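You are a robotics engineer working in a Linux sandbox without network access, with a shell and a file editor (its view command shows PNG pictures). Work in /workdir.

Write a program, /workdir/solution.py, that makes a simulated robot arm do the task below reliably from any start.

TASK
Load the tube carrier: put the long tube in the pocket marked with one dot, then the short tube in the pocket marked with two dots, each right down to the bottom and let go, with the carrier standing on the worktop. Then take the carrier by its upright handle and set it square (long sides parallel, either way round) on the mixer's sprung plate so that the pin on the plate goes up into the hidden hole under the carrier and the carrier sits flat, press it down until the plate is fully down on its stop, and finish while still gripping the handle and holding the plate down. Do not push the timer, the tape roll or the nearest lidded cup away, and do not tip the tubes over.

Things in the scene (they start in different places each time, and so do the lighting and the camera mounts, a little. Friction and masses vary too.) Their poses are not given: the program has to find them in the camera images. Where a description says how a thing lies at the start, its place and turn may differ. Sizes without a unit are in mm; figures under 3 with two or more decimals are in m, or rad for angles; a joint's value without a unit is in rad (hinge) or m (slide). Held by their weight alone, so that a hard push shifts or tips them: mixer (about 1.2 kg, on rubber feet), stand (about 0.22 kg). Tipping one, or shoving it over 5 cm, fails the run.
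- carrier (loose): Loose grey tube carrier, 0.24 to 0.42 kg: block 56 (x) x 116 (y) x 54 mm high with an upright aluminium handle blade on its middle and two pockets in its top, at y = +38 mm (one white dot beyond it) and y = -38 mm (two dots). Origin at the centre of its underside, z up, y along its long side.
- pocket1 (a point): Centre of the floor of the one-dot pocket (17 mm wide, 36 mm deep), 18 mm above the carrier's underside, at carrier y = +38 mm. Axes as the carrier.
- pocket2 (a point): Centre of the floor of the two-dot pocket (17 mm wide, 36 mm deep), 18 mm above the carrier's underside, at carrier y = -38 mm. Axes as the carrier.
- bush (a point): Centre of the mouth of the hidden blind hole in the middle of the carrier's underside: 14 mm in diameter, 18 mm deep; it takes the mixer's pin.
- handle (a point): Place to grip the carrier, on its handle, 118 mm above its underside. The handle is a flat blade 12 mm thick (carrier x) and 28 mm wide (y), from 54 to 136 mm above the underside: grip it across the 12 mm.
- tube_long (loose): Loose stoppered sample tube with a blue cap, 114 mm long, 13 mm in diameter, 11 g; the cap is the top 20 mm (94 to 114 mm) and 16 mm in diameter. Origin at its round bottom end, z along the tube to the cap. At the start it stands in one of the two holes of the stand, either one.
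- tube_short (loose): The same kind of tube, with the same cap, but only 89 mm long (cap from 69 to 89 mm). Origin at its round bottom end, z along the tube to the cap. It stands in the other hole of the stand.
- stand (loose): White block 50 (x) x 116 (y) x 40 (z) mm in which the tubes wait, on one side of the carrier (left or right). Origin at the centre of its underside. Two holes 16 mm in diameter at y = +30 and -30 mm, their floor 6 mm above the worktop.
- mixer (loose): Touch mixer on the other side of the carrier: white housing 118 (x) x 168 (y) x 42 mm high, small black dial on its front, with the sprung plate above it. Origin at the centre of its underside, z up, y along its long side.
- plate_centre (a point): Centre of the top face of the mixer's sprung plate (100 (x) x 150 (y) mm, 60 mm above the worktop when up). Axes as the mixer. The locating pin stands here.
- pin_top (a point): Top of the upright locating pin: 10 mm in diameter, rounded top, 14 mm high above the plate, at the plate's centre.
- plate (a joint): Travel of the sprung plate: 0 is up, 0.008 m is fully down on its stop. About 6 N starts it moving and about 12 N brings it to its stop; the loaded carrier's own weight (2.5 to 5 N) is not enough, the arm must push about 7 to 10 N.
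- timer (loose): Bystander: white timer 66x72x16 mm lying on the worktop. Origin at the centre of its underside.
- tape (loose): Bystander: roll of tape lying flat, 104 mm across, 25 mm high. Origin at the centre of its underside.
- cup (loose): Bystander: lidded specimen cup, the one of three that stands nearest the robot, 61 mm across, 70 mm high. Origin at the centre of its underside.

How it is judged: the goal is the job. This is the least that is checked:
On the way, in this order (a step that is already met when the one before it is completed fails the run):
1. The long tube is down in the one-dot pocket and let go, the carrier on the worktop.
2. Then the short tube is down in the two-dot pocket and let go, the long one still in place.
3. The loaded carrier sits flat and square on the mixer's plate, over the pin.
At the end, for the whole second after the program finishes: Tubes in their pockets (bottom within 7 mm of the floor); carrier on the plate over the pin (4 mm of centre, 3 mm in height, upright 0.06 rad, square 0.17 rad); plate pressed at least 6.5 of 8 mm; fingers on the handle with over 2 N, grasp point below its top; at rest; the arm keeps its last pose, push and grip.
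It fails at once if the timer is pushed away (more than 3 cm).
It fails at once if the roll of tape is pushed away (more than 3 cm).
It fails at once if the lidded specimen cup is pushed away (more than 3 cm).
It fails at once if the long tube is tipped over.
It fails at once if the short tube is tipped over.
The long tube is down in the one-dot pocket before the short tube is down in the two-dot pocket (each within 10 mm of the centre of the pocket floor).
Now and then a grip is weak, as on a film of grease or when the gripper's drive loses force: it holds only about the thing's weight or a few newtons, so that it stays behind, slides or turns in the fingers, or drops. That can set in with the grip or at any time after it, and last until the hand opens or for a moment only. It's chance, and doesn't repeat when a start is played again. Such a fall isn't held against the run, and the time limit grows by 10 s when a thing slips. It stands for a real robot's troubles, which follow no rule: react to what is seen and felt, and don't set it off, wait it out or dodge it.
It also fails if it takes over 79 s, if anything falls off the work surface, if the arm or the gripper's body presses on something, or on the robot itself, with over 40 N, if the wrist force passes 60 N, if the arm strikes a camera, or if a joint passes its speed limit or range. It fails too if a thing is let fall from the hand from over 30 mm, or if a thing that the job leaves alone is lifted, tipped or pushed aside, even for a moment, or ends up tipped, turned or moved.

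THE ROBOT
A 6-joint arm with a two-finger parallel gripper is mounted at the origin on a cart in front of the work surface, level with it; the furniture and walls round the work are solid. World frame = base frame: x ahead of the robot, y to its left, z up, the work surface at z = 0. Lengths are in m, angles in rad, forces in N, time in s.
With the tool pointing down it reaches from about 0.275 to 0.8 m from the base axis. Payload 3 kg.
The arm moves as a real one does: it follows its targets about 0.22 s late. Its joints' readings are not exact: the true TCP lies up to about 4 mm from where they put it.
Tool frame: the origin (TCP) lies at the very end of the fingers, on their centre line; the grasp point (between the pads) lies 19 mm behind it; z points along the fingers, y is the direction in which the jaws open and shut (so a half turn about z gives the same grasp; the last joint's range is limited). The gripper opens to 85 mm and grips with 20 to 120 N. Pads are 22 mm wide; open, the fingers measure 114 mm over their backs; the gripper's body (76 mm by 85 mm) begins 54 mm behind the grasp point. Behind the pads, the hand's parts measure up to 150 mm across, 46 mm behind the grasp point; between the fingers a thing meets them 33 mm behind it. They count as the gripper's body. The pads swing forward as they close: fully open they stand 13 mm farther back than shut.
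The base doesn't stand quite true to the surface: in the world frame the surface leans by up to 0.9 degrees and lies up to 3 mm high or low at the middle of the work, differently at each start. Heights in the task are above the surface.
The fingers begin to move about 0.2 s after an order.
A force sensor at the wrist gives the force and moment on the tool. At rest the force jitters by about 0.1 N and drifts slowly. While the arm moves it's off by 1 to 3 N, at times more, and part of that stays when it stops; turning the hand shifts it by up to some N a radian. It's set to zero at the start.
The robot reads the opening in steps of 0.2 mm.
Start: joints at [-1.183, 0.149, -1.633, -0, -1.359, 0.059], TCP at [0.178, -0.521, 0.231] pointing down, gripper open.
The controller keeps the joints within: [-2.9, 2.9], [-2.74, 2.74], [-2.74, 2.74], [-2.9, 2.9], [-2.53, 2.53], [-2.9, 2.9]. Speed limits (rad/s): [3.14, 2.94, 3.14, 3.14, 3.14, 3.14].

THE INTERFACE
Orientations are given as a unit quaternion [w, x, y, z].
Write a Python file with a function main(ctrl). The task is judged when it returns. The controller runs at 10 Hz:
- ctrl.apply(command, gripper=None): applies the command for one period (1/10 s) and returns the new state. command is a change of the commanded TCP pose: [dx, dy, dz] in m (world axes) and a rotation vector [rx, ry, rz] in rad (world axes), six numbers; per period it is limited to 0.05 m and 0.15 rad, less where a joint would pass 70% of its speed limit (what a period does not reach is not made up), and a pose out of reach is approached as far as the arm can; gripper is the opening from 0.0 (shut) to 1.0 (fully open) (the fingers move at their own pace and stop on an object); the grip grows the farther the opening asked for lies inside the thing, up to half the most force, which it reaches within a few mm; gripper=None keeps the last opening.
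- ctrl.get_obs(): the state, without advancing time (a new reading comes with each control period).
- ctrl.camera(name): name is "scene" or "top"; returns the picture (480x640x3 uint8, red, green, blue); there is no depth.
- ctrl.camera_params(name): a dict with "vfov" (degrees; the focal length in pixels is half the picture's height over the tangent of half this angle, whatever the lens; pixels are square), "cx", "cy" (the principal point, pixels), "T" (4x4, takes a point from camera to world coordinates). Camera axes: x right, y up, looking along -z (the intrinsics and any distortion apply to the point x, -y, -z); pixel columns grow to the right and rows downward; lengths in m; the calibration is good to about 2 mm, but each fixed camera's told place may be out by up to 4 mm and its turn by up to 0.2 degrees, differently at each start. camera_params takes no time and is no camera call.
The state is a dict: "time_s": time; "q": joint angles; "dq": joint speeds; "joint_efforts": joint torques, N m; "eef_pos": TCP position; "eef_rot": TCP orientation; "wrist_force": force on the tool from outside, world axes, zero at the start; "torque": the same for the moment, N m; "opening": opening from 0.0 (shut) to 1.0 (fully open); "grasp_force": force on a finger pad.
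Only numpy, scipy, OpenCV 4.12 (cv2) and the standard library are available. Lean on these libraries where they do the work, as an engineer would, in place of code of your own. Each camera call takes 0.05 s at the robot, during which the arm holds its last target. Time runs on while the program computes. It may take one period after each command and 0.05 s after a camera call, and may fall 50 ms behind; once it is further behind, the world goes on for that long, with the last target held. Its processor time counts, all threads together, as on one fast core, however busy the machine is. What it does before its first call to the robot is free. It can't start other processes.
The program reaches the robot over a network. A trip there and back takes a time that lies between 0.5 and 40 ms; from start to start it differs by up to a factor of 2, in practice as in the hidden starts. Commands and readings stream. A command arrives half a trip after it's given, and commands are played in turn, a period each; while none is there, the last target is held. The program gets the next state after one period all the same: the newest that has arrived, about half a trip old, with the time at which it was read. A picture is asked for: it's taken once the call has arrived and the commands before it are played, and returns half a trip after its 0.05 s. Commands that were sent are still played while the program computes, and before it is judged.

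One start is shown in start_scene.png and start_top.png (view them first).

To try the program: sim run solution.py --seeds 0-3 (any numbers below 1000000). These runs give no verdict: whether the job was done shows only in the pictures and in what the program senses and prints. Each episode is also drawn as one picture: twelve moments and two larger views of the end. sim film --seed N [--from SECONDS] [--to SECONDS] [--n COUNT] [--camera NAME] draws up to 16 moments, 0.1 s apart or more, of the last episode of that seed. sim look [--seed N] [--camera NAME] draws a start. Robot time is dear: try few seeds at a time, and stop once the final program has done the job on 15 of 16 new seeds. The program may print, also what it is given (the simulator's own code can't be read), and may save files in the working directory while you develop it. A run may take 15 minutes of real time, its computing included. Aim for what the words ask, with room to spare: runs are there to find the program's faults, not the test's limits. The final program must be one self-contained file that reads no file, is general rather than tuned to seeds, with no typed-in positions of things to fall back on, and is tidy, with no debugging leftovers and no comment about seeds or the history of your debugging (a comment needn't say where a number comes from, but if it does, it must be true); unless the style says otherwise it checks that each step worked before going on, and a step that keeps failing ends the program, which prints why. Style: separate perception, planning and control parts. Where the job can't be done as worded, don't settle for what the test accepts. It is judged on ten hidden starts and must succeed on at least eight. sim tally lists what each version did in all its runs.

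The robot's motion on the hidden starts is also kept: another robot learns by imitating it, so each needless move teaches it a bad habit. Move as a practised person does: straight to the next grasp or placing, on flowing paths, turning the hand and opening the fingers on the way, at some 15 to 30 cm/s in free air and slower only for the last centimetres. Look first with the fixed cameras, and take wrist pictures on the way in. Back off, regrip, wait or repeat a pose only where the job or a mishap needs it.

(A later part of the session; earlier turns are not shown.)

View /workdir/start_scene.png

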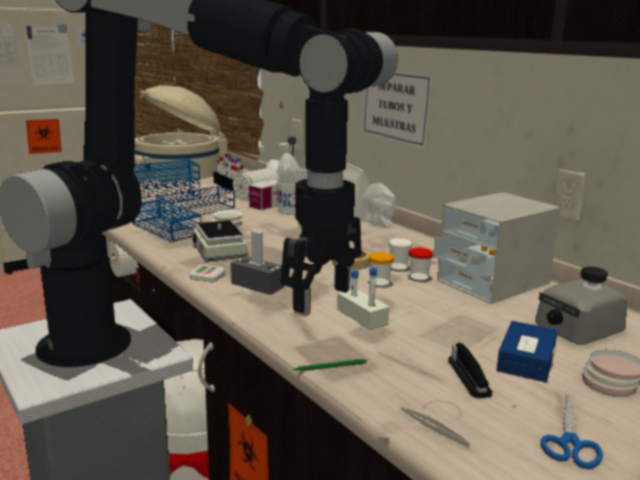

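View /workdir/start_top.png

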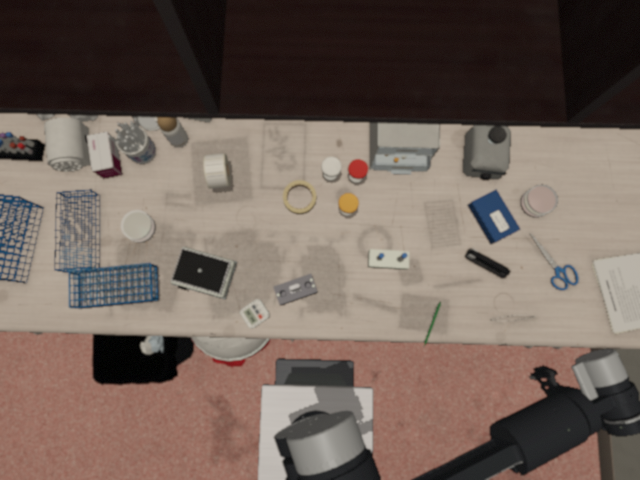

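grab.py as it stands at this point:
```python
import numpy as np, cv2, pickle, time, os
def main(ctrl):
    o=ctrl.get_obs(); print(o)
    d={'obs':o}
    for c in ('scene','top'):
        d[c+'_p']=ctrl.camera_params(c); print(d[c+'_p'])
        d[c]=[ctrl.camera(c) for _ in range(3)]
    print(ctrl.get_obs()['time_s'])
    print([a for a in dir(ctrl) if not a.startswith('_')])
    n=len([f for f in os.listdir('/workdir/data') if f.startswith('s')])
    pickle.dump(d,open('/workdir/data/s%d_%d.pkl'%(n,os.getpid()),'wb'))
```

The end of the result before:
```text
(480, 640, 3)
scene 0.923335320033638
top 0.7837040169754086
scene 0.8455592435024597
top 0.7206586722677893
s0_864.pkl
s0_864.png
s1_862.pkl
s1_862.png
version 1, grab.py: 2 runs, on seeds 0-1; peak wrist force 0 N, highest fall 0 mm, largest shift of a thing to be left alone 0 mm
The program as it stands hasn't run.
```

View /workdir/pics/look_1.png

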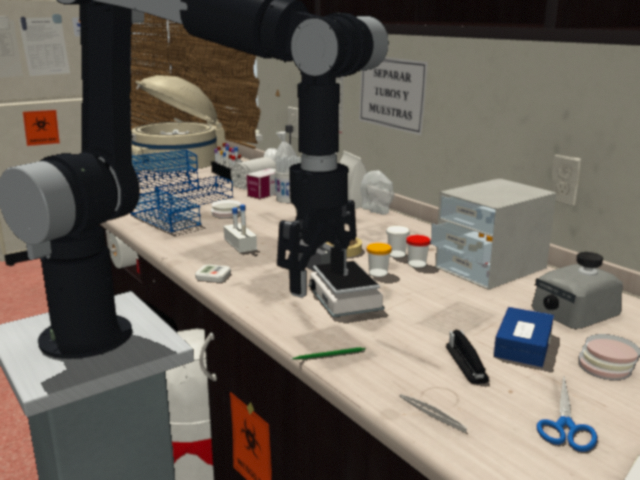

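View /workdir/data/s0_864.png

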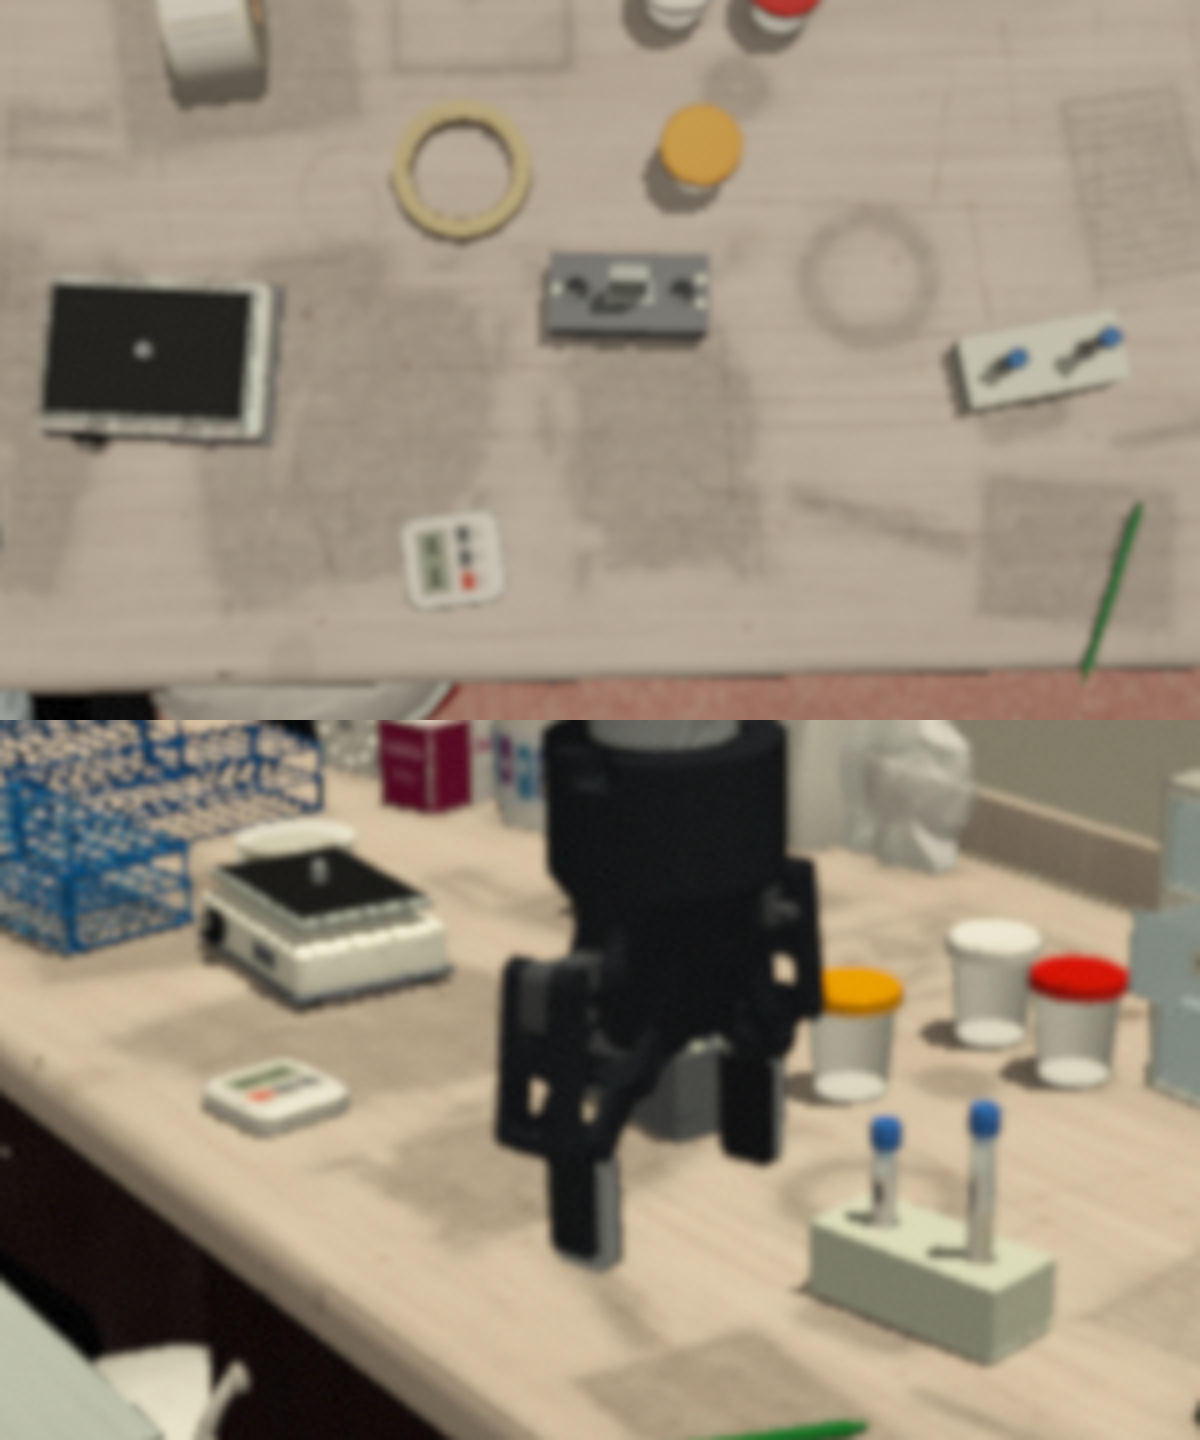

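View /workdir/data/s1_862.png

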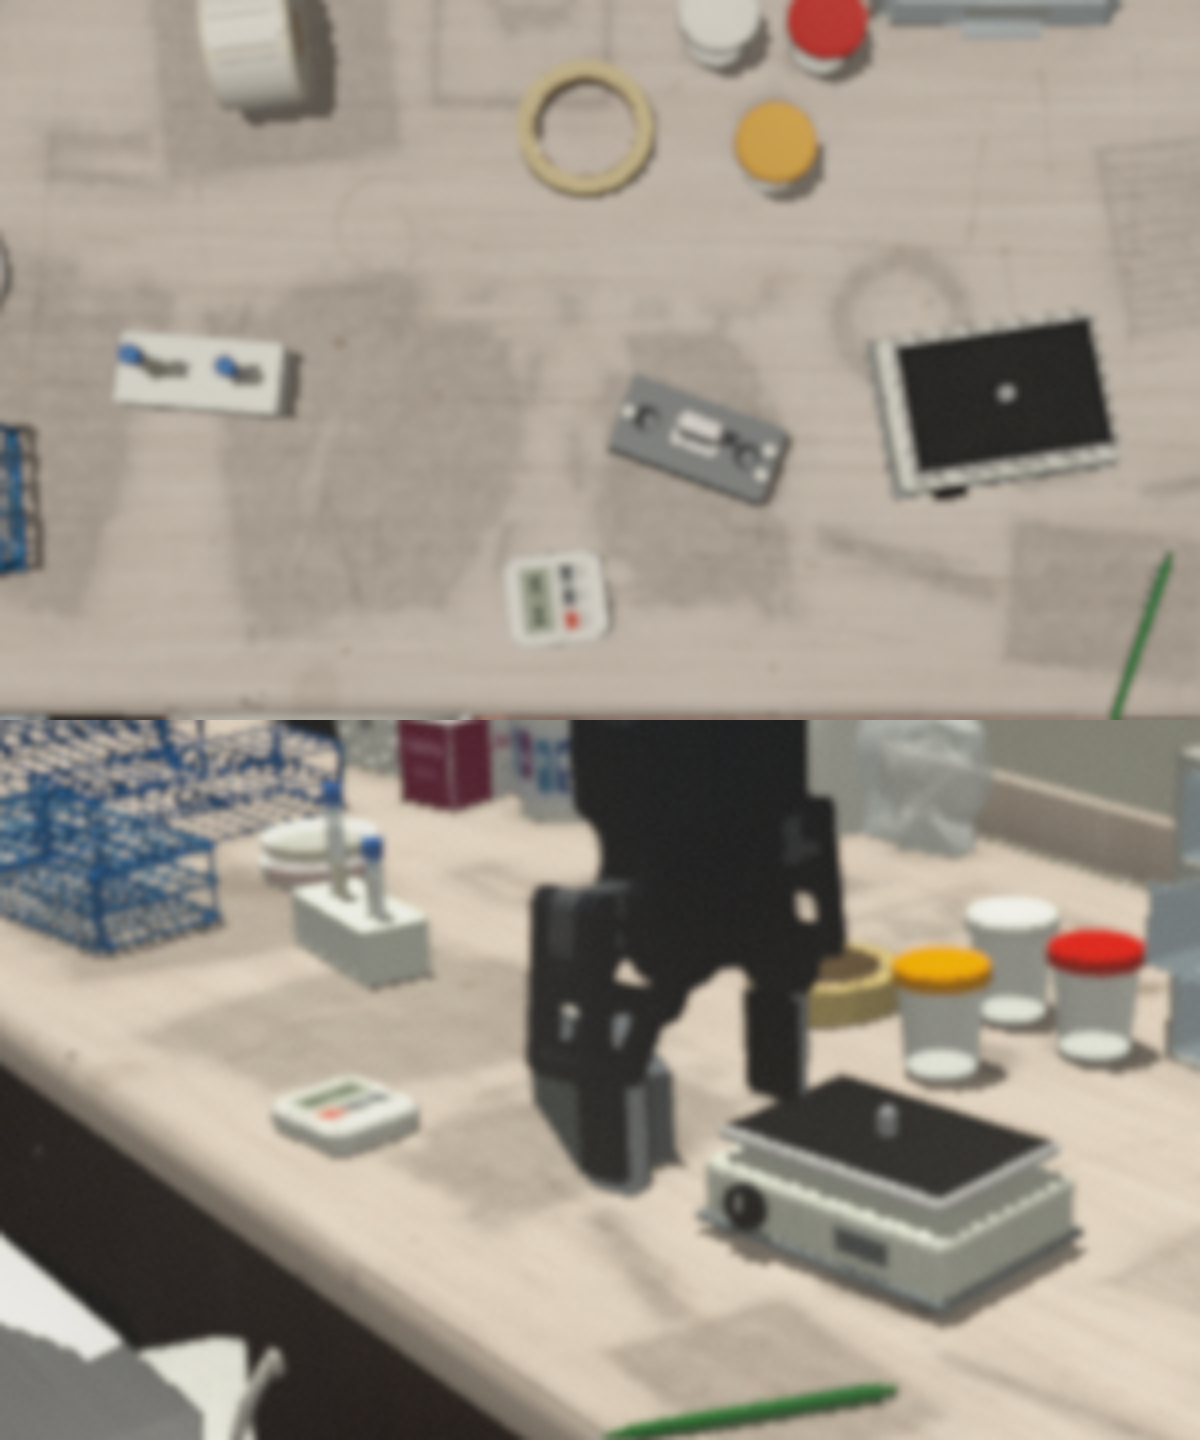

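```bash
cd /workdir; mkdir -p looks; for s in $(seq 2 41); do p=$(sim look --seed $s --camera top | awk '{print $2}'); mv $p looks/top_$s.png; done; python3 -c "
import cv2,numpy as np
im=[cv2.imread(f'looks/top_{s}.png')[170:350,130:490] for s in range(2,42)]
cv2.imwrite('m.png',np.vstack([np.hstack(im[i*5:i*5+5]) for i in range(8)]))"
```

View /workdir/m.png

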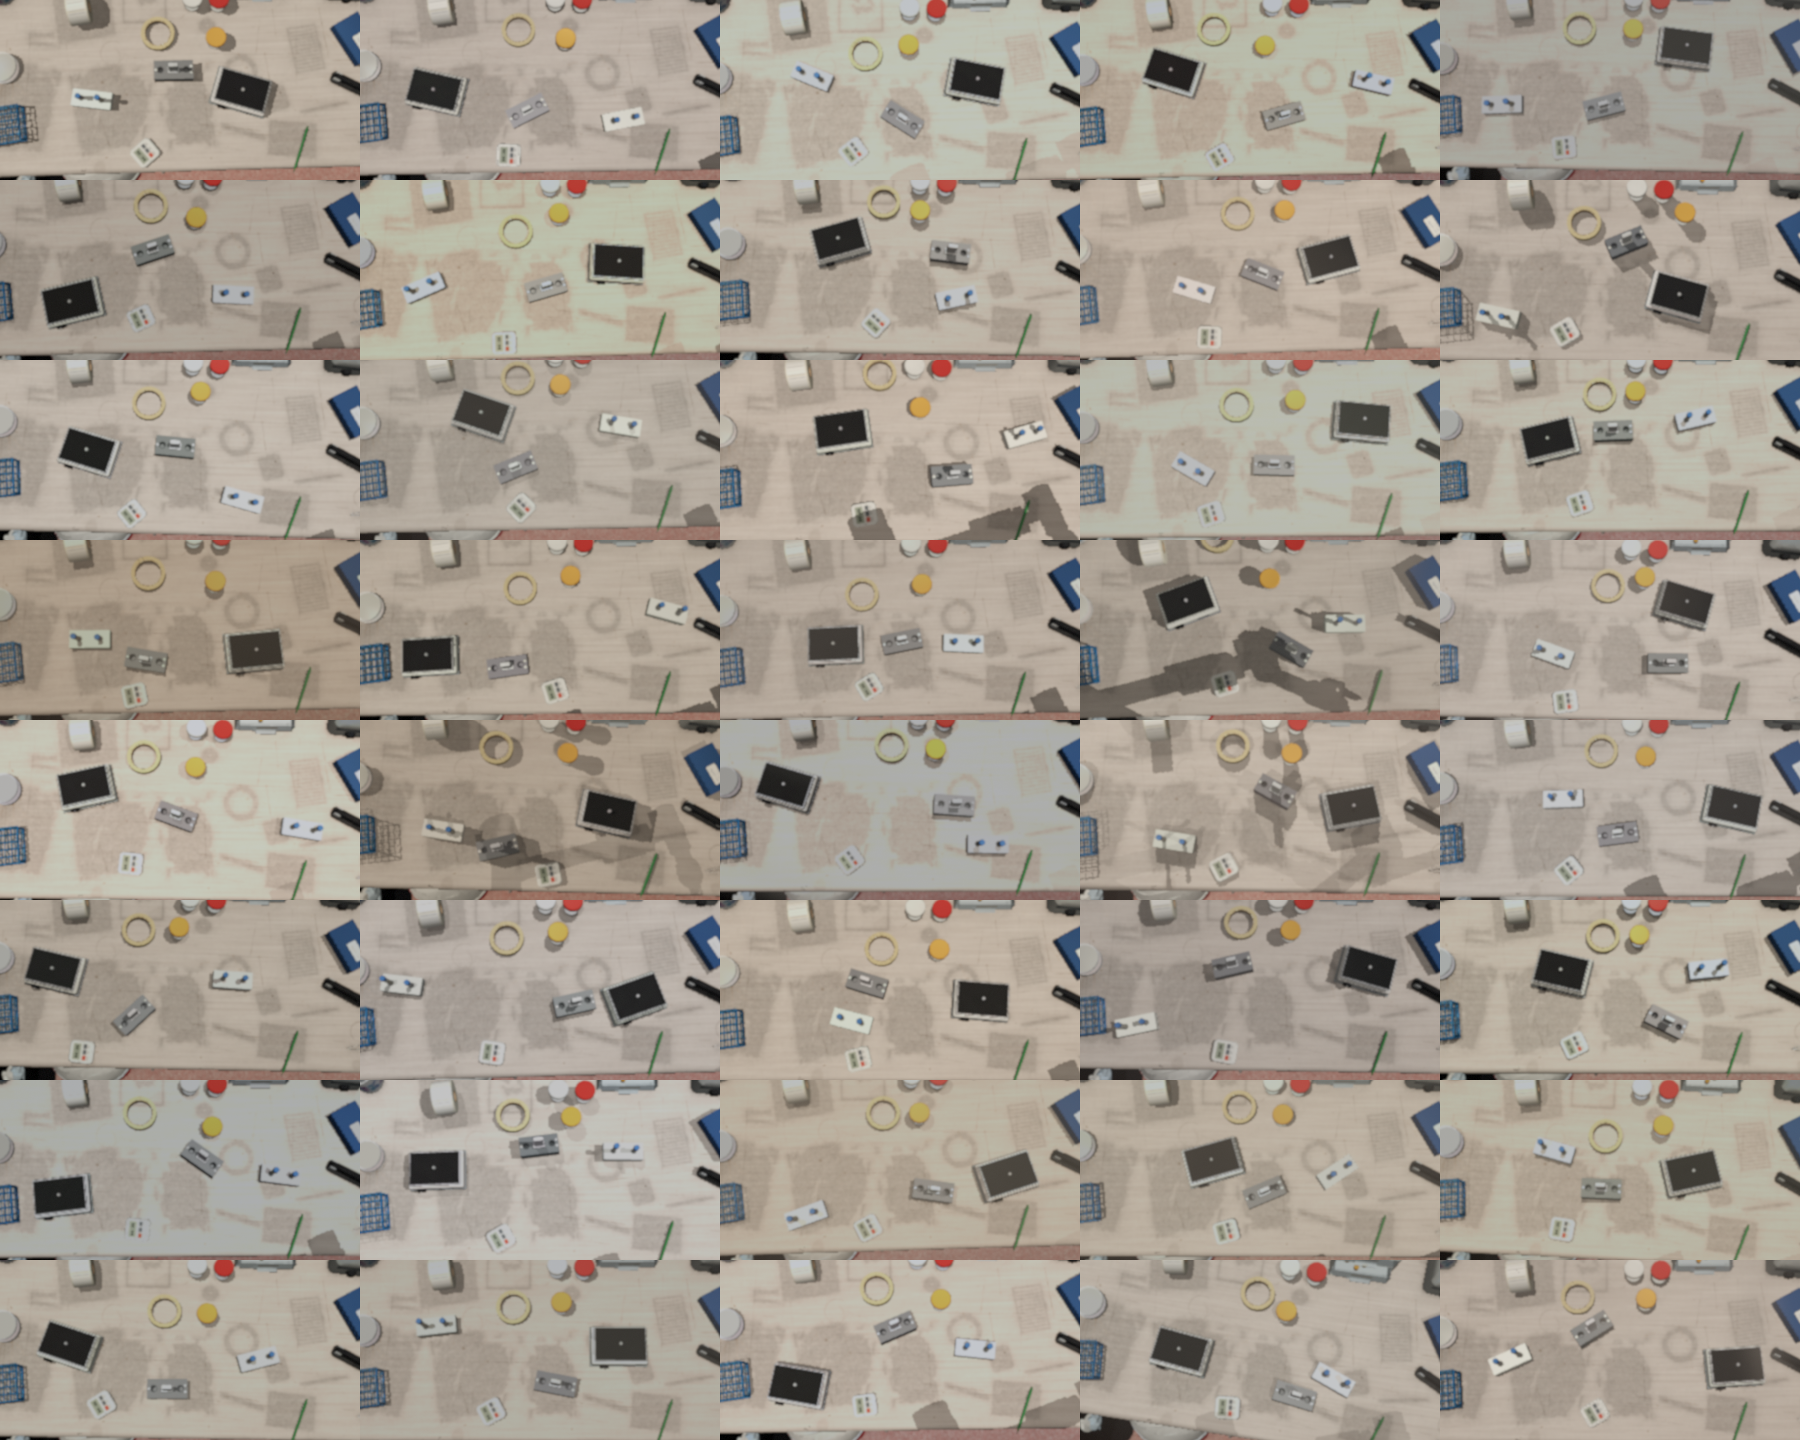

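```bash
cd /workdir; cat > explore.py <<'E'
import numpy as np, cv2, pickle, time, os
from scipy.spatial.transform import Rotation as R
def main(ctrl):
    o=ctrl.get_obs(); log=[]; pics=[]
    P={c:ctrl.camera_params(c) for c in ('scene','top')}
    def snap():
        pics.append((ctrl.get_obs(),ctrl.camera('scene'),ctrl.camera('top')))
    snap()
    p=o['eef_pos'].copy(); r=R.from_quat(o['eef_rot'],scalar_first=True)
    def go(q,yaw,T,g=None,hold=5):
        nonlocal p,r
        r1=R.from_euler('z',yaw)*R.from_matrix([[0,-1,0],[-1,0,0],[0,0,-1]])
        d=np.array(q)-p; w=(r1*r.inv()).as_rotvec(); n=int(T*10)
        s=np.linspace(0,1,n+1); s=s**3*(10-15*s+6*s*s)
        for k in list(np.diff(s))+[0]*hold:
            o=ctrl.apply(np.r_[d*k,w*k],g); p=p+d*k; log.append((p.copy(),o))
        r=r1
    go([.46,-.27,.15],0,2.5,0.45); snap()
    go([.46,-.27,.15],0,.1,0.19,hold=8); snap()
    go([.46,0,.16],0,1.6); snap()
    go([.46,.27,.15],0,1.6,0.45); snap()
    pickle.dump((P,log,pics),open('/workdir/data/ex.pkl','wb'))
    np.set_printoptions(precision=3,suppress=True,linewidth=200)
    for p,o in log: print('%.2f'%o['time_s'],(o['eef_pos']-p)*1000,o['wrist_force'],o['torque'],'%.3f'%o['opening'])
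    print(o['q'])
E
sim run explore.py --seeds 0; python3 -c "
import cv2,pickle,numpy as np
P,log,pics=pickle.load(open('data/ex.pkl','rb'))
cv2.imwrite('m.png',np.vstack([np.hstack([cv2.resize(s[130:360,130:480,::-1],None,fx=2,fy=2,interpolation=cv2.INTER_CUBIC),cv2.resize(t[150:380,130:480,::-1],None,fx=2,fy=2,interpolation=cv2.INTER_CUBIC)]) for o,s,t in pics[1:]]))"
```

View /workdir/m.png

```text
seed 0: ran (9.93 s)
  peaks (forces smoothed over 0.04 s; joint_speed as a share of its limit): {'wrist_N': 0.62, 'joint_speed': 0.25}
  printed:
    0.21 [-0.179 -0.145  0.019] [-0.011  0.009  0.031] [-0.014 -0.02   0.   ] 1.000
    0.31 [-1.284 -1.119  0.321] [ 0.031 -0.061 -0.04 ] [-0.009 -0.01   0.001] 1.000
    0.41 [-4.044 -3.565  1.132] [-0.261 -0.127  0.098] [-0.017 -0.007 -0.003] 0.858
    0.51 [-8.391 -7.666  2.488] [-0.634 -0.122  0.321] [-0.026  0.031 -0.002] 0.693
    0.61 [-12.861 -10.9     3.093] [-0.893  0.019  0.036] [-0.017  0.012  0.009] 0.513
    0.71 [-17.182 -14.999   4.34 ] [-1.342 -0.549  0.278] [-0.015  0.016  0.002] 0.451
    0.81 [-21.761 -19.326   6.195] [-1.356 -0.498 -0.186] [-0.032  0.013 -0.02 ] 0.451
    0.91 [-26.517 -23.782   7.896] [-0.545 -0.759 -0.861] [-0.015  0.023  0.007] 0.451
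    1.01 [-31.206 -28.136   9.347] [ 0.282  0.202 -0.396] [0.002 0.018 0.001] 0.451
    1.11 [-35.413 -32.027  10.558] [-0.126  0.315 -0.163] [-0.018  0.023  0.004] 0.451
    1.21 [-38.83  -35.27   11.614] [ 0.817  1.115 -0.466] [-0.013  0.013  0.01 ] 0.451
    1.31 [-41.334 -37.718  12.426] [-2.155  0.413 -0.758] [-0.015  0.021 -0.   ] 0.451
    1.41 [-42.811 -39.205  12.927] [-0.531  1.101 -0.82 ] [-0.017  0.007  0.002] 0.451
    1.51 [-43.229 -39.755  13.162] [ 0.862  0.441 -0.618] [-0.001  0.003 -0.   ] 0.451
    1.61 [-42.506 -39.286  13.546] [0.029 1.712 0.731] [-0.006 -0.    -0.   ] 0.451
    1.71 [-40.449 -38.095  15.595] [ 0.842  0.564 -0.204] [0.006 0.002 0.018] 0.451
    1.81 [-37.299 -35.914  16.807] [-0.345  0.783 -0.807] [-0.002 -0.006 -0.009] 0.451
    1.91 [-33.949 -32.288  15.5  ] [ 0.885 -0.47   0.281] [-0.006 -0.016 -0.008] 0.451
    2.01 [-31.06  -27.176  12.427] [ 0.969 -0.531  0.042] [ 0.011 -0.015  0.004] 0.451
    2.11 [-28.209 -21.35    8.728] [ 0.158  0.534 -0.055] [ 0.024 -0.008 -0.003] 0.451
    2.21 [-23.321 -16.398   6.92 ] [-1.244 -0.018 -0.038] [ 0.028 -0.002 -0.003] 0.451
    2.31 [-17.975 -11.682   5.611] [0.209 0.95  0.856] [ 0.01  -0.042 -0.001] 0.451
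    2.41 [-12.795  -7.385   4.217] [ 0.719  0.225 -0.363] [ 0.024 -0.01  -0.008] 0.451
    2.51 [-7.427 -4.25   2.947] [-0.229 -0.451 -0.737] [-0.013 -0.016 -0.001] 0.451
    2.61 [-3.678 -1.951  1.634] [ 0.284 -0.124 -0.395] [ 0.003 -0.012 -0.007] 0.451
    2.71 [-1.709 -0.72   0.834] [ 0.056  0.185 -0.486] [-0.001 -0.001 -0.006] 0.451
    2.81 [-0.779 -0.252  0.579] [ 0.14  -0.054 -0.228] [-0.015 -0.001  0.   ] 0.451
    2.91 [-0.335 -0.116  0.539] [ 0.175 -0.286 -0.077] [ 0.004 -0.003  0.   ] 0.451
    3.01 [-0.105 -0.044  0.501] [ 0.033 -0.174  0.012] [ 0.003  0.002 -0.003] 0.451
    3.11 [ 0.008 -0.018  0.482] [ 0.347  0.175 -0.12 ] [-0.002 -0.021 -0.005] 0.451
    3.32 [0.137 0.012 0.476] [ 0.239 -0.204 -0.169] [-0.008  0.003 -0.004] 0.451
    3.42 [ 0.112 -0.085  0.502] [-0.034 -0.077 -0.003] [-0.008  0.004  0.003] 0.451
    3.52 [ 0.011 -0.375  0.567] [-0.064  0.047 -0.17 ] [-0.002 -0.    -0.002] 0.293
    3.62 [ 0.013 -0.388  0.572] [-0.06   0.095 -0.051] [ 0.016 -0.002 -0.005] 0.190
    3.72 [ 0.022 -0.346  0.558] [-0.059  0.156 -0.106] [ 0.002 -0.002  0.007] 0.190
    3.82 [ 0.005 -0.37   0.551] [ 0.051  0.143 -0.03 ] [0.014 0.017 0.004] 0.190
    3.92 [-0.003 -0.36   0.549] [-0.038  0.074 -0.197] [-0.007 -0.004 -0.004] 0.190
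    4.02 [ 0.005 -0.374  0.553] [-0.141  0.082 -0.117] [-0.009 -0.004  0.   ] 0.190
    4.12 [-0.    -0.356  0.53 ] [-0.    -0.031 -0.092] [ 0.     0.006 -0.011] 0.190
    4.32 [ 0.004 -0.979  0.514] [-0.004  0.163 -0.066] [ 0.012  0.002 -0.016] 0.190
    4.42 [ 0.045 -4.621  0.382] [-0.402 -0.121 -0.054] [-0.028  0.019 -0.002] 0.190
    4.52 [  0.877 -12.039   0.055] [-0.003 -0.281 -0.262] [-0.028  0.013 -0.005] 0.190
    4.62 [  2.407 -22.744  -0.635] [ 0.248 -0.971 -0.069] [-0.037 -0.007 -0.005] 0.190
    4.72 [  1.916 -33.708  -1.817] [-0.13  -1.262 -0.104] [-0.047 -0.01   0.011] 0.190
    4.82 [  0.955 -44.033  -2.044] [ 0.207 -0.958 -0.651] [-0.041  0.004 -0.002] 0.190
    4.92 [  1.042 -53.272  -1.763] [ 0.634 -0.664  0.326] [-0.031 -0.021  0.006] 0.190
    5.02 [  1.456 -60.077  -1.744] [ 1.062 -1.449 -0.434] [-0.023 -0.001 -0.001] 0.190
    5.12 [  1.984 -63.504  -1.76 ] [-1.168 -0.255 -0.814] [-0.006 -0.003 -0.012] 0.190
    5.22 [  2.675 -63.142  -1.576] [ 1.588 -1.564 -0.01 ] [-0.01  -0.001 -0.014] 0.190
    5.32 [  3.431 -58.938  -1.294] [ 0.729 -0.259 -1.697] [ 0.009 -0.001 -0.008] 0.190
    5.42 [  4.067 -51.298  -0.919] [-0.41   1.072 -1.645] [ 0.029  0.    -0.001] 0.190
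    5.52 [  4.477 -41.003  -0.45 ] [-0.79  -0.761  1.471] [ 0.029 -0.005 -0.006] 0.190
    5.62 [  3.936 -29.244  -0.034] [-0.411  0.994  0.201] [ 0.04   0.    -0.002] 0.190
    5.72 [  3.627 -17.709   0.369] [ 0.674 -0.735  0.754] [ 0.036 -0.019  0.014] 0.190
    5.82 [ 2.417 -8.677  0.573] [ 0.198 -0.099  0.203] [ 0.026  0.014 -0.014] 0.190
    5.92 [ 1.449 -3.766  0.566] [ 0.467 -0.203  0.298] [ 0.008 -0.008 -0.003] 0.190
    6.02 [ 0.894 -1.772  0.509] [0.12  0.253 0.043] [ 0.011 -0.002 -0.008] 0.190
    6.12 [ 0.566 -1.065  0.504] [ 0.093  0.167 -0.244] [ 0.006 -0.003 -0.007] 0.190
    6.22 [ 0.409 -0.796  0.54 ] [ 0.176 -0.253 -0.139] [ 0.001 -0.014 -0.001] 0.190
    6.32 [ 0.286 -0.641  0.551] [ 0.179 -0.127 -0.19 ] [ 0.007 -0.009  0.006] 0.190
    6.53 [ 0.157 -1.063  0.556] [ 0.136 -0.14  -0.247] [ 0.004  0.001 -0.003] 0.190
    6.62 [ 0.127 -4.449  0.687] [ 0.009 -0.15  -0.03 ] [-0.011 -0.017  0.01 ] 0.190
    6.72 [  0.113 -11.571   0.996] [ 0.534 -0.419  0.192] [-0.022 -0.    -0.002] 0.345
    6.83 [  0.06  -21.603   1.541] [ 0.769 -0.852  0.003] [-0.027 -0.01  -0.003] 0.448
    6.92 [ -0.147 -32.929   2.32 ] [-0.712 -0.375  0.808] [-0.041 -0.009 -0.002] 0.451
    7.03 [ -0.862 -44.123   3.272] [ 0.326 -1.219  0.197] [-0.034 -0.004 -0.012] 0.451
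    7.12 [ -2.82  -54.212   3.305] [-0.717 -0.019  1.241] [-0.03  -0.003  0.01 ] 0.451
    7.22 [ -4.332 -61.811   2.682] [ 0.217 -0.143 -0.267] [-0.039 -0.013  0.006] 0.451
    7.33 [ -4.38  -65.776   3.072] [ 1.114  0.207 -0.08 ] [-0.013  0.007 -0.005] 0.451
    7.42 [ -3.719 -65.631   3.333] [-0.916  0.811  0.549] [ 0.003 -0.014 -0.   ] 0.451
    7.53 [ -3.583 -61.658   3.351] [ 0.363  0.836 -0.265] [ 0.013 -0.013 -0.001] 0.451
    7.62 [ -3.6   -54.213   3.13 ] [-0.538  0.335 -1.276] [ 0.031 -0.028  0.006] 0.451
    7.72 [ -3.771 -44.04    2.761] [-0.75   1.229 -0.969] [ 0.033 -0.014  0.006] 0.451
    7.83 [ -3.976 -32.37    2.216] [ 0.508  1.283 -0.636] [ 0.028 -0.005  0.004] 0.451
    7.92 [ -3.568 -20.582   1.752] [-0.376  1.656  1.009] [0.025 0.003 0.004] 0.451
    8.03 [ -1.96  -10.496   1.24 ] [ 0.17   0.583 -0.786] [ 0.027 -0.025  0.004] 0.451
    8.12 [-1.233 -5.019  0.678] [-0.245  0.274  0.153] [ 0.032 -0.011  0.001] 0.451
    8.22 [-0.772 -2.64   0.452] [-0.077  0.104  0.285] [ 0.013  0.002 -0.004] 0.451
    8.32 [-0.392 -1.619  0.49 ] [ 0.031 -0.62   0.264] [-0.015  0.003  0.004] 0.451
    8.43 [-0.11  -1.111  0.573] [-0.004 -0.258  0.105] [-0.014 -0.007  0.001] 0.451
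    8.53 [ 0.029 -0.832  0.561] [-0.024 -0.037 -0.031] [-0.006 -0.004  0.001] 0.451
    [ 0.591  0.169 -1.779 -0.001 -1.195  2.163]
seed 0 drawn, picture: /workdir/pics/film_3_0.png
1 run
```

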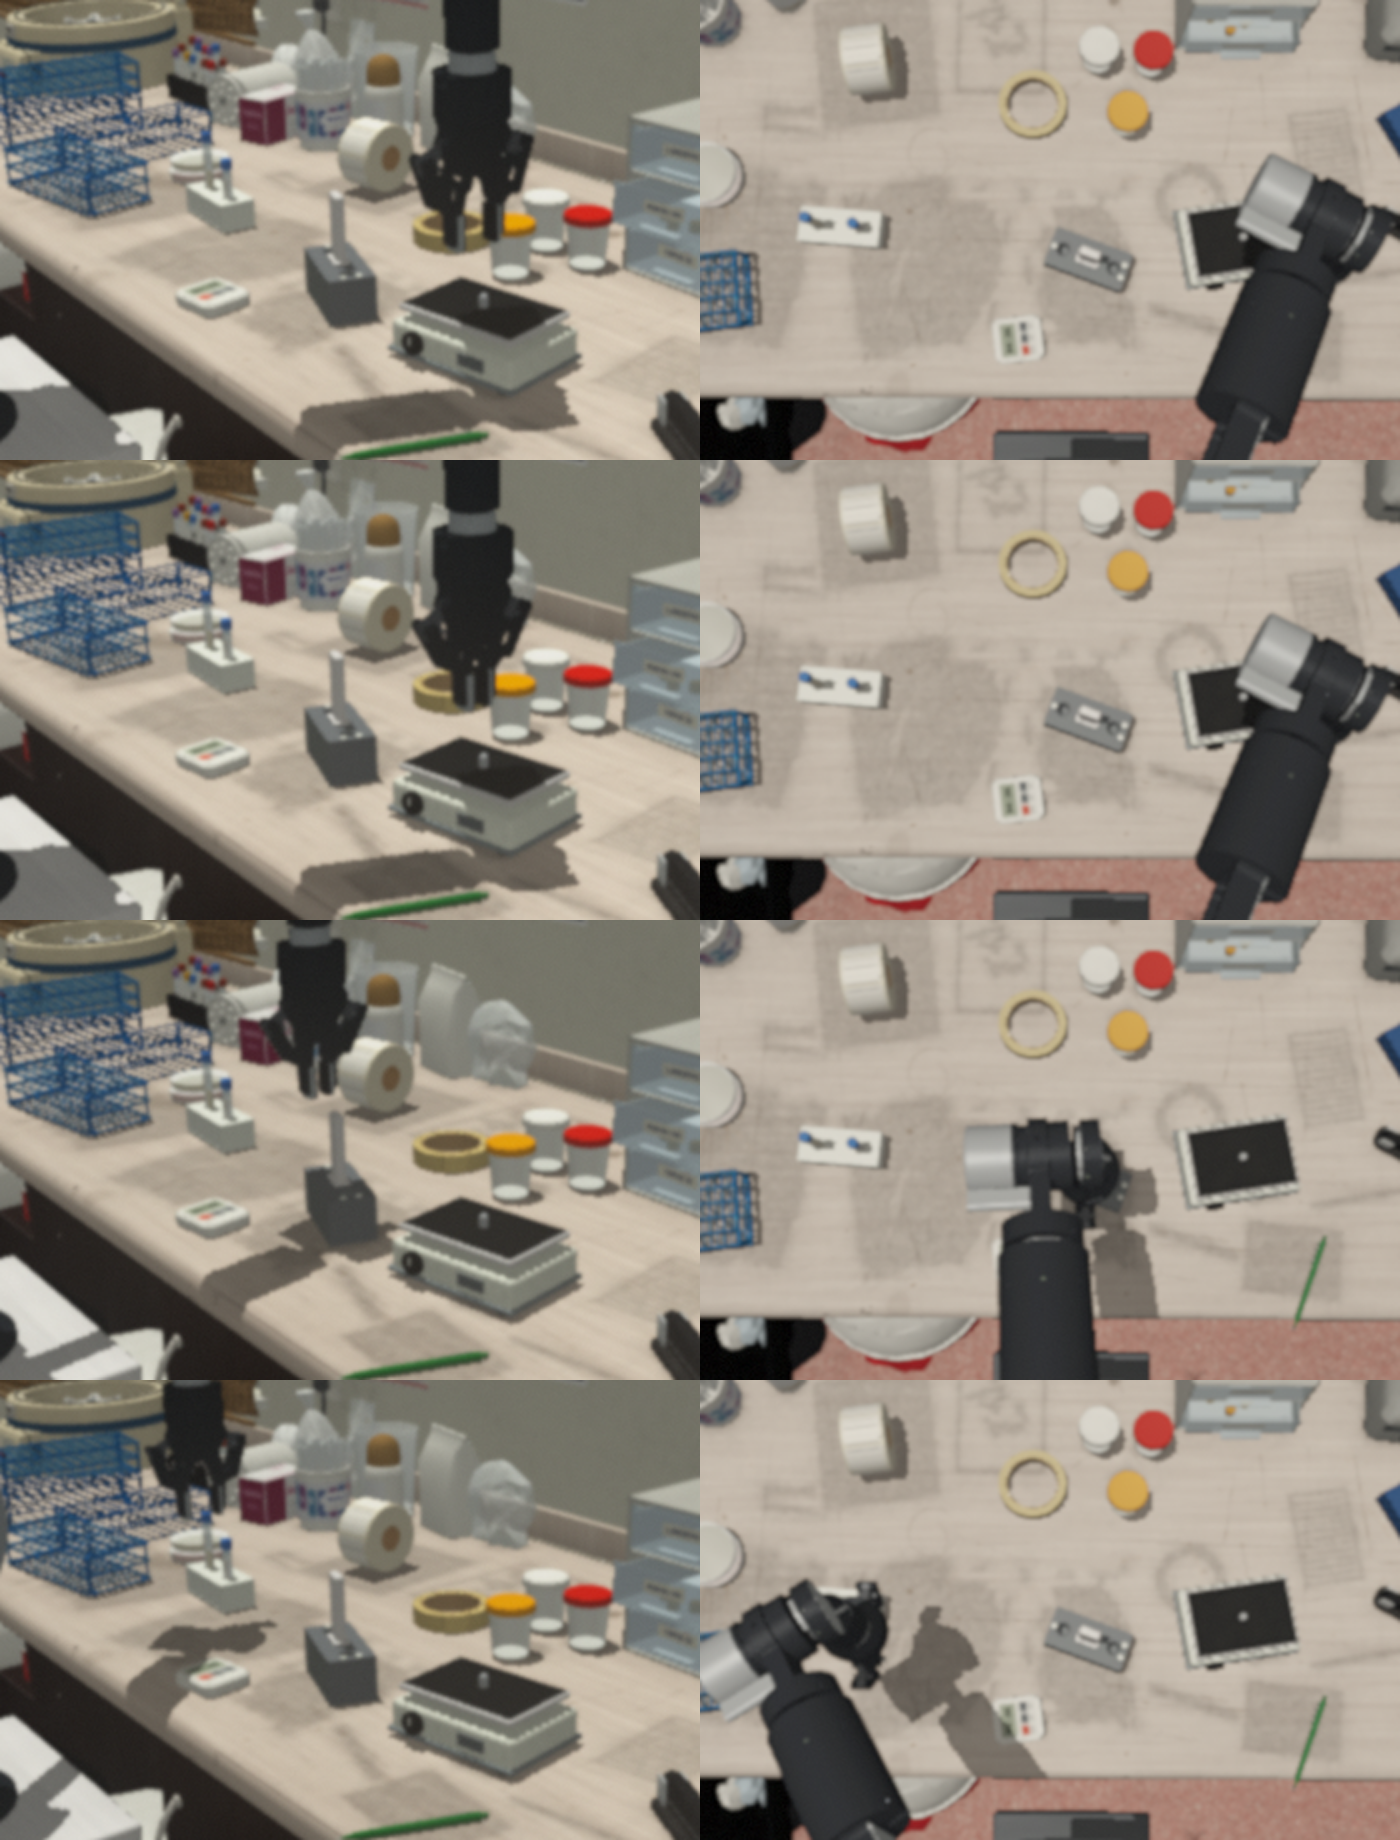

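```bash
cd /workdir; python3 -c "
import cv2,pickle,numpy as np
P,log,pics=pickle.load(open('data/ex.pkl','rb'))
d=pickle.load(open('data/s0_864.pkl','rb'))
def z(im,x,y,w=75,h=56,k=8): return cv2.resize(im[y:y+h,x:x+w,::-1],None,fx=k,fy=k,interpolation=cv2.INTER_LANCZOS4)
s=pics[1][1];t=pics[1][2]
a=np.hstack([z(t,290,250),z(d['top'][0],270,215),z(t,165,235)])
b=np.hstack([z(s,265,222,75,75),z(s,205,185,75,75),z(d['scene'][0],345,270,75,75)])
c=np.hstack([z(s,330,150,75,112),z(pics[2][1],330,150,75,112),z(s,322,255,100,112,6*1)[:1]*0+0 if 0 else np.vstack([z(s,322,262,100,74,6),np.zeros((4+8,600,3),np.uint8),z(d['top'][0],150,230,75,55)])])
cv2.imwrite('m.png',np.vstack([a,b,c]))"; sim look --seed 0 --camera foo
```

View /workdir/m.png

View /workdir/pics/film_3_0.png

```text
refused: cameras: scene, top
```

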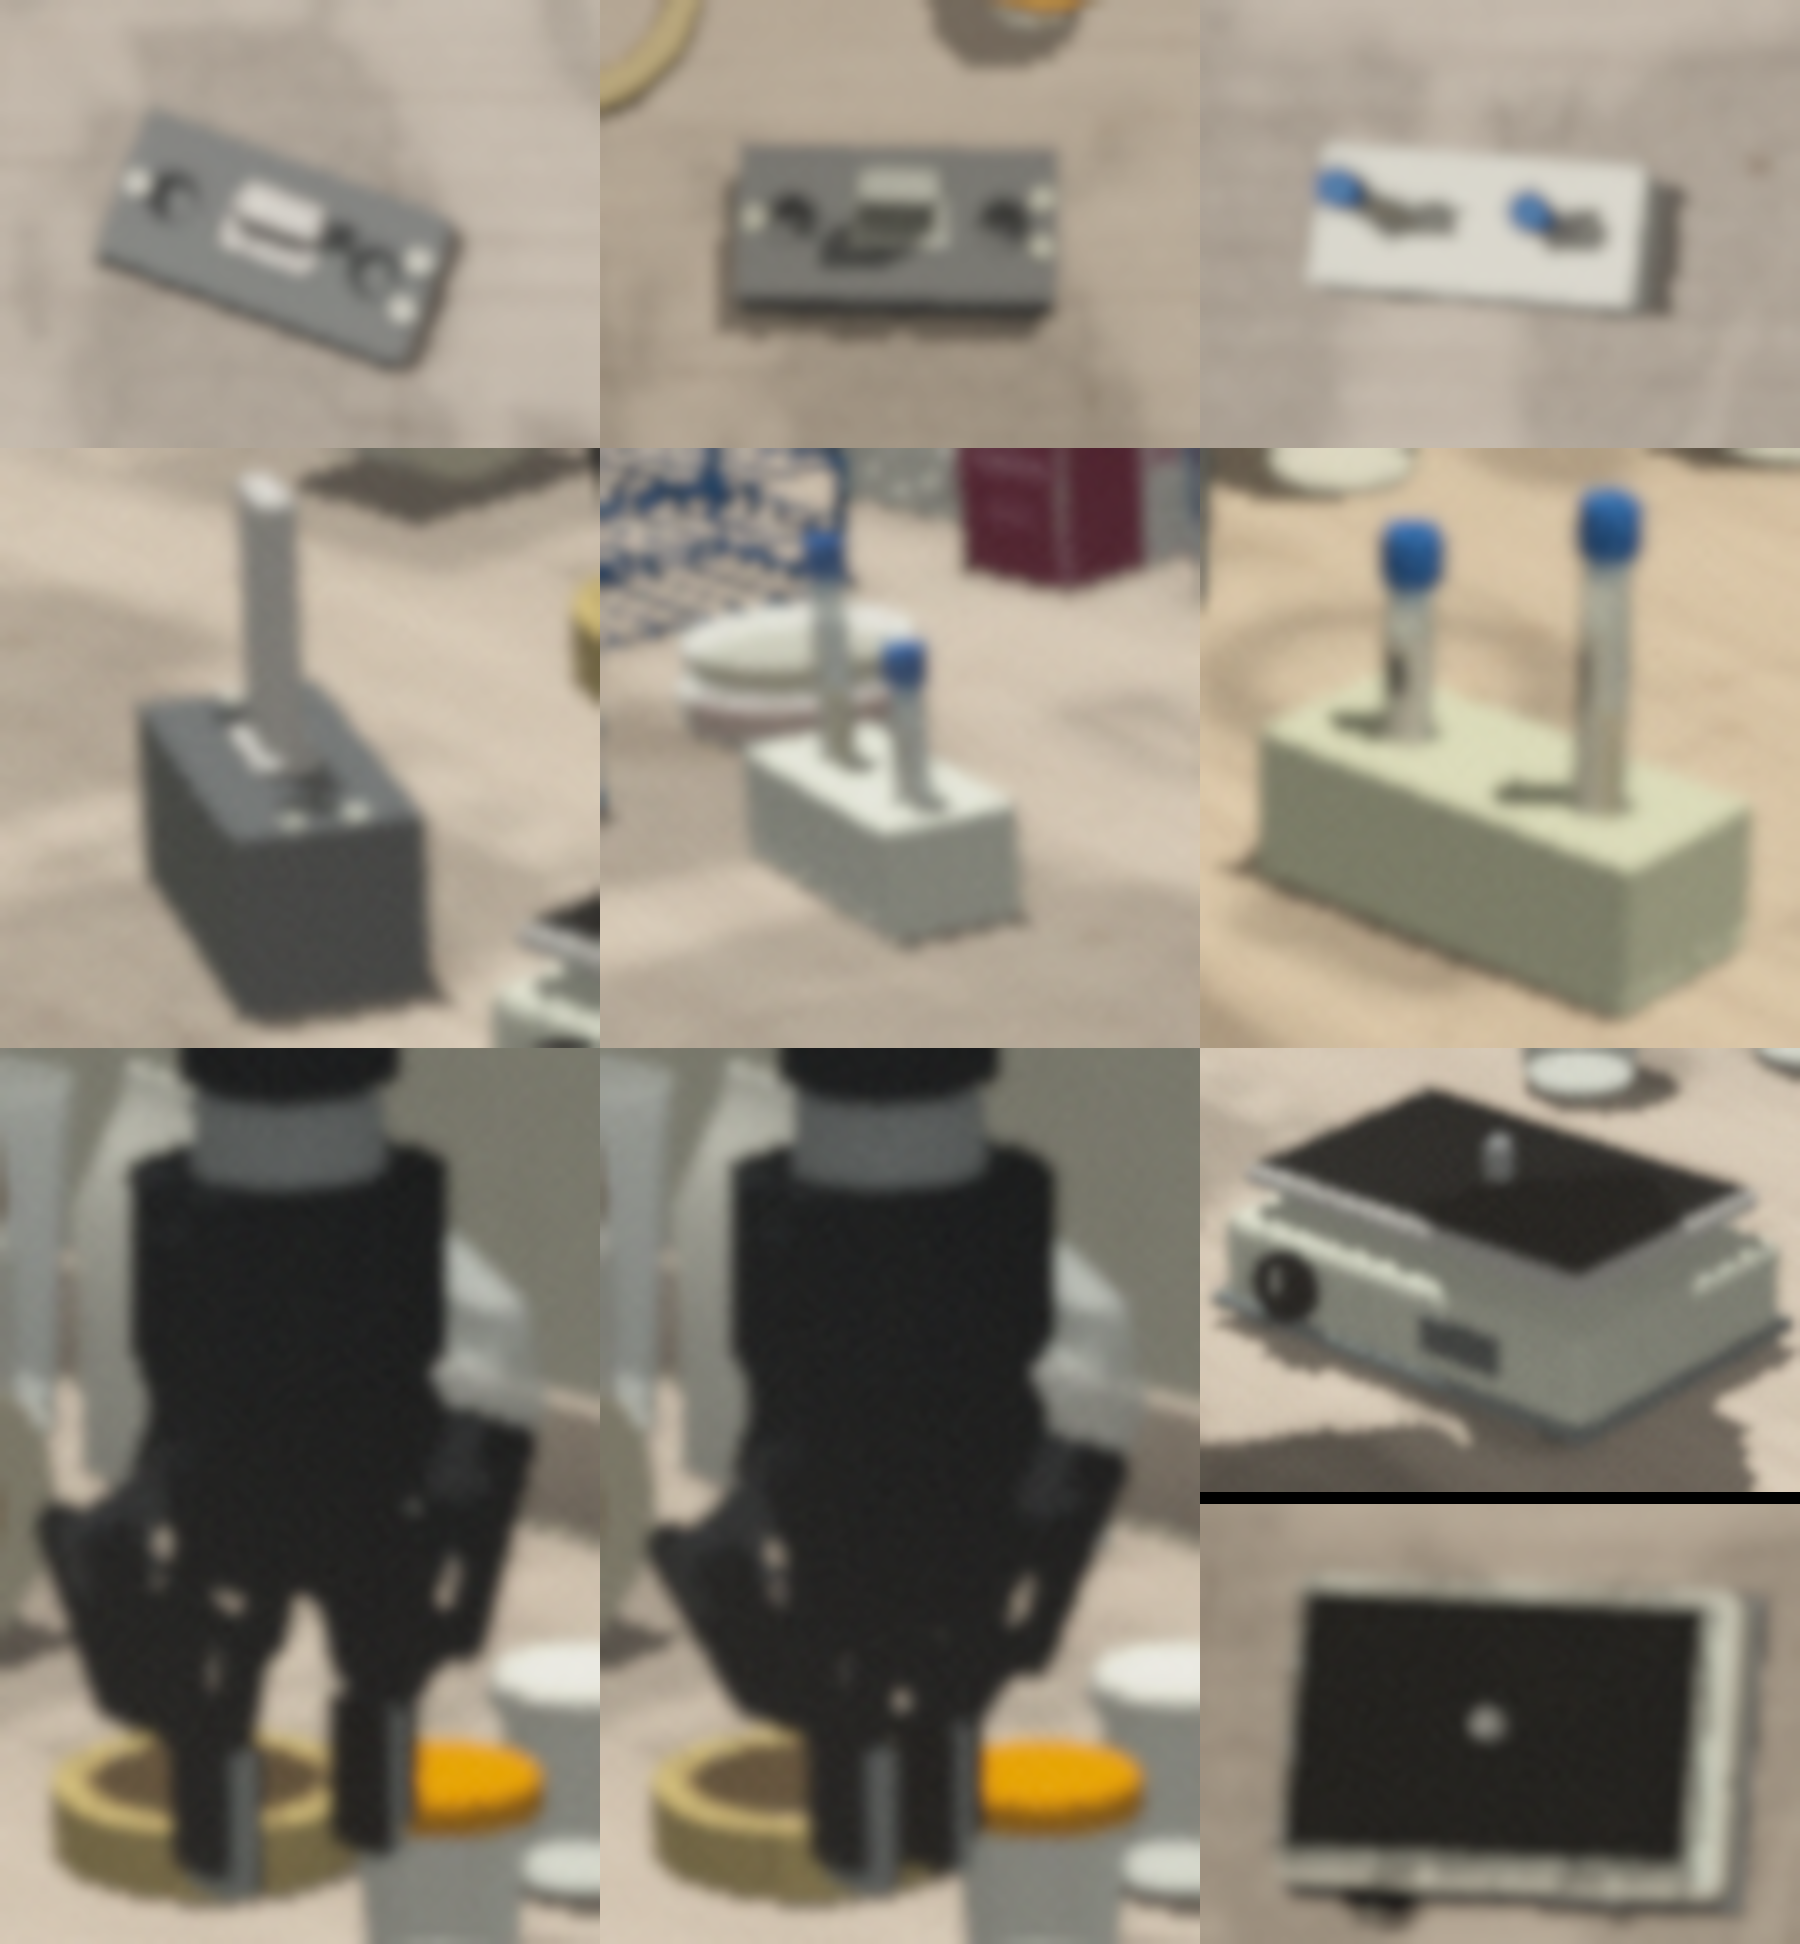

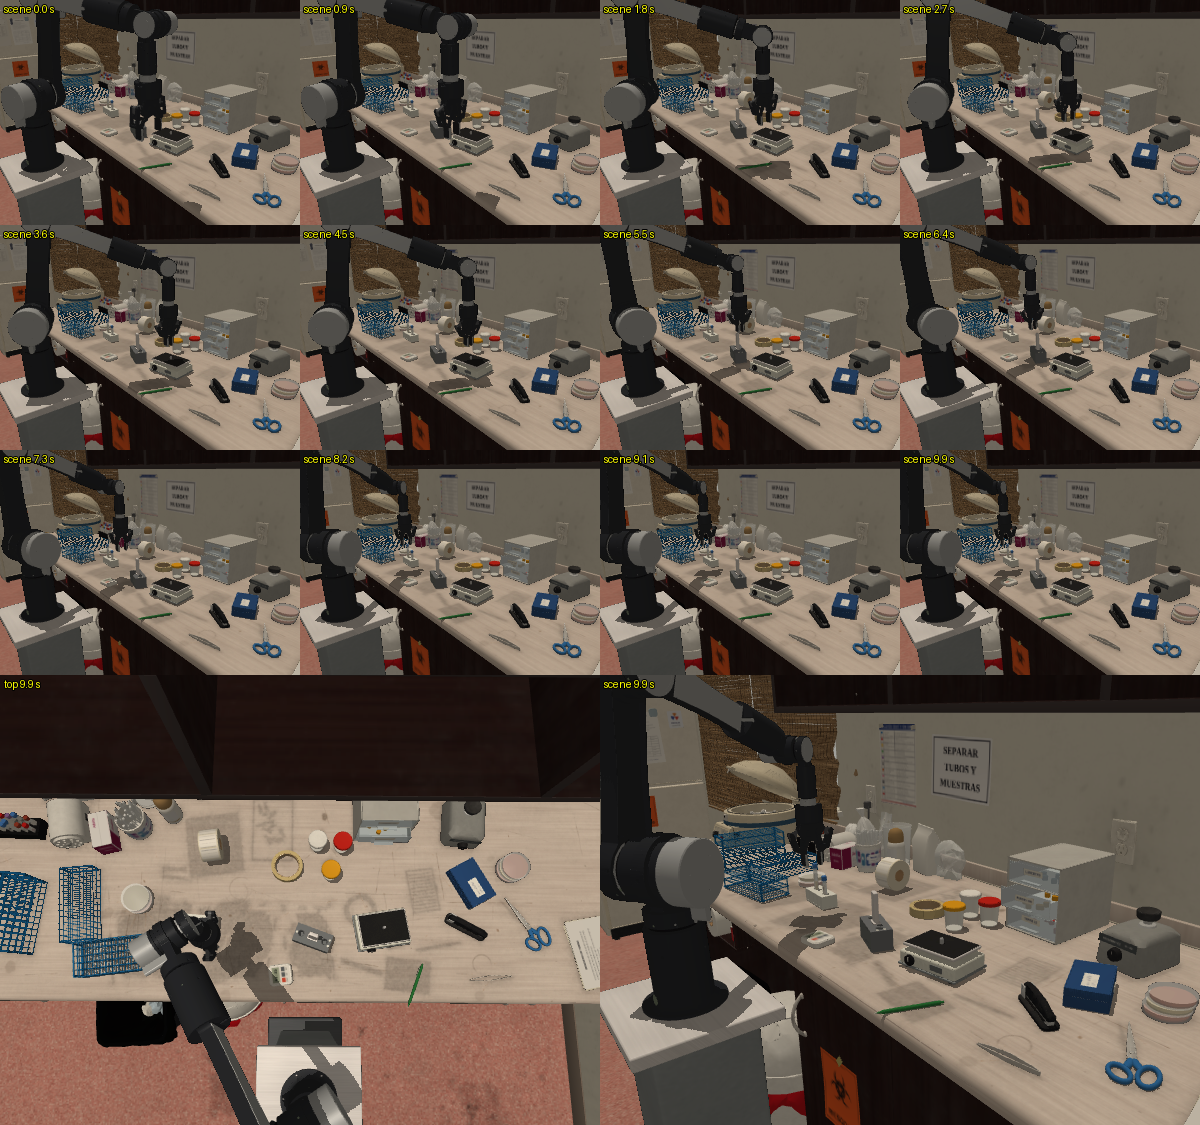

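```bash
cd /workdir; rm data/s*; cat > grab.py <<'E'
import numpy as np, pickle, os, hashlib
def main(ctrl):
    d={'obs':ctrl.get_obs()}
    for c in ('scene','top'):
        d[c+'_p']=ctrl.camera_params(c); d[c]=ctrl.camera(c)
    k=hashlib.md5(d['top_p']['T'].tobytes()).hexdigest()[:6]
    pickle.dump(d,open('/workdir/data/s_%s.pkl'%k,'wb')); print(k)
E
sim run grab.py --seeds 0-7,11,14,20,23,25,28,29,40 | grep -v -e peaks -e printed | paste - - | tee seeds.txt; python3 - <<'E'
import re,os
for l in open('/workdir/seeds.txt'):
    m=re.match(r'seed (\d+).*\s(\w{6})\s*$',l)
    if m: os.rename(f'/workdir/data/s_{m[2]}.pkl',f'/workdir/data/s{int(m[1])}.pkl')
E
ls data
```

```text
seed 0: ran (1.41 s)	    e6b6ac
seed 1: ran (1.41 s)	    2ad8a1
seed 2: ran (1.41 s)	    61e1f7
seed 3: ran (1.41 s)	    80fc4d
seed 4: ran (1.4 s)	    c1777e
seed 5: ran (1.41 s)	    62a08e
seed 6: ran (1.41 s)	    3f4466
seed 7: ran (1.41 s)	    d50b59
seed 11: ran (1.4 s)	    d90520
seed 14: ran (1.41 s)	    e87507
seed 20: ran (1.41 s)	    3d4f6e
seed 23: ran (1.41 s)	    095937
seed 25: ran (1.41 s)	    e214b0
seed 28: ran (1.41 s)	    300f64
seed 29: ran (1.4 s)	    75a0ff
seed 40: ran (1.4 s)	    ad9a6e
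16 run	
ex.pkl
s0.pkl
s1.pkl
s11.pkl
s14.pkl
s2.pkl
s20.pkl
s23.pkl
s25.pkl
s28.pkl
s29.pkl
s3.pkl
s4.pkl
s40.pkl
s5.pkl
s6.pkl
s7.pkl
```

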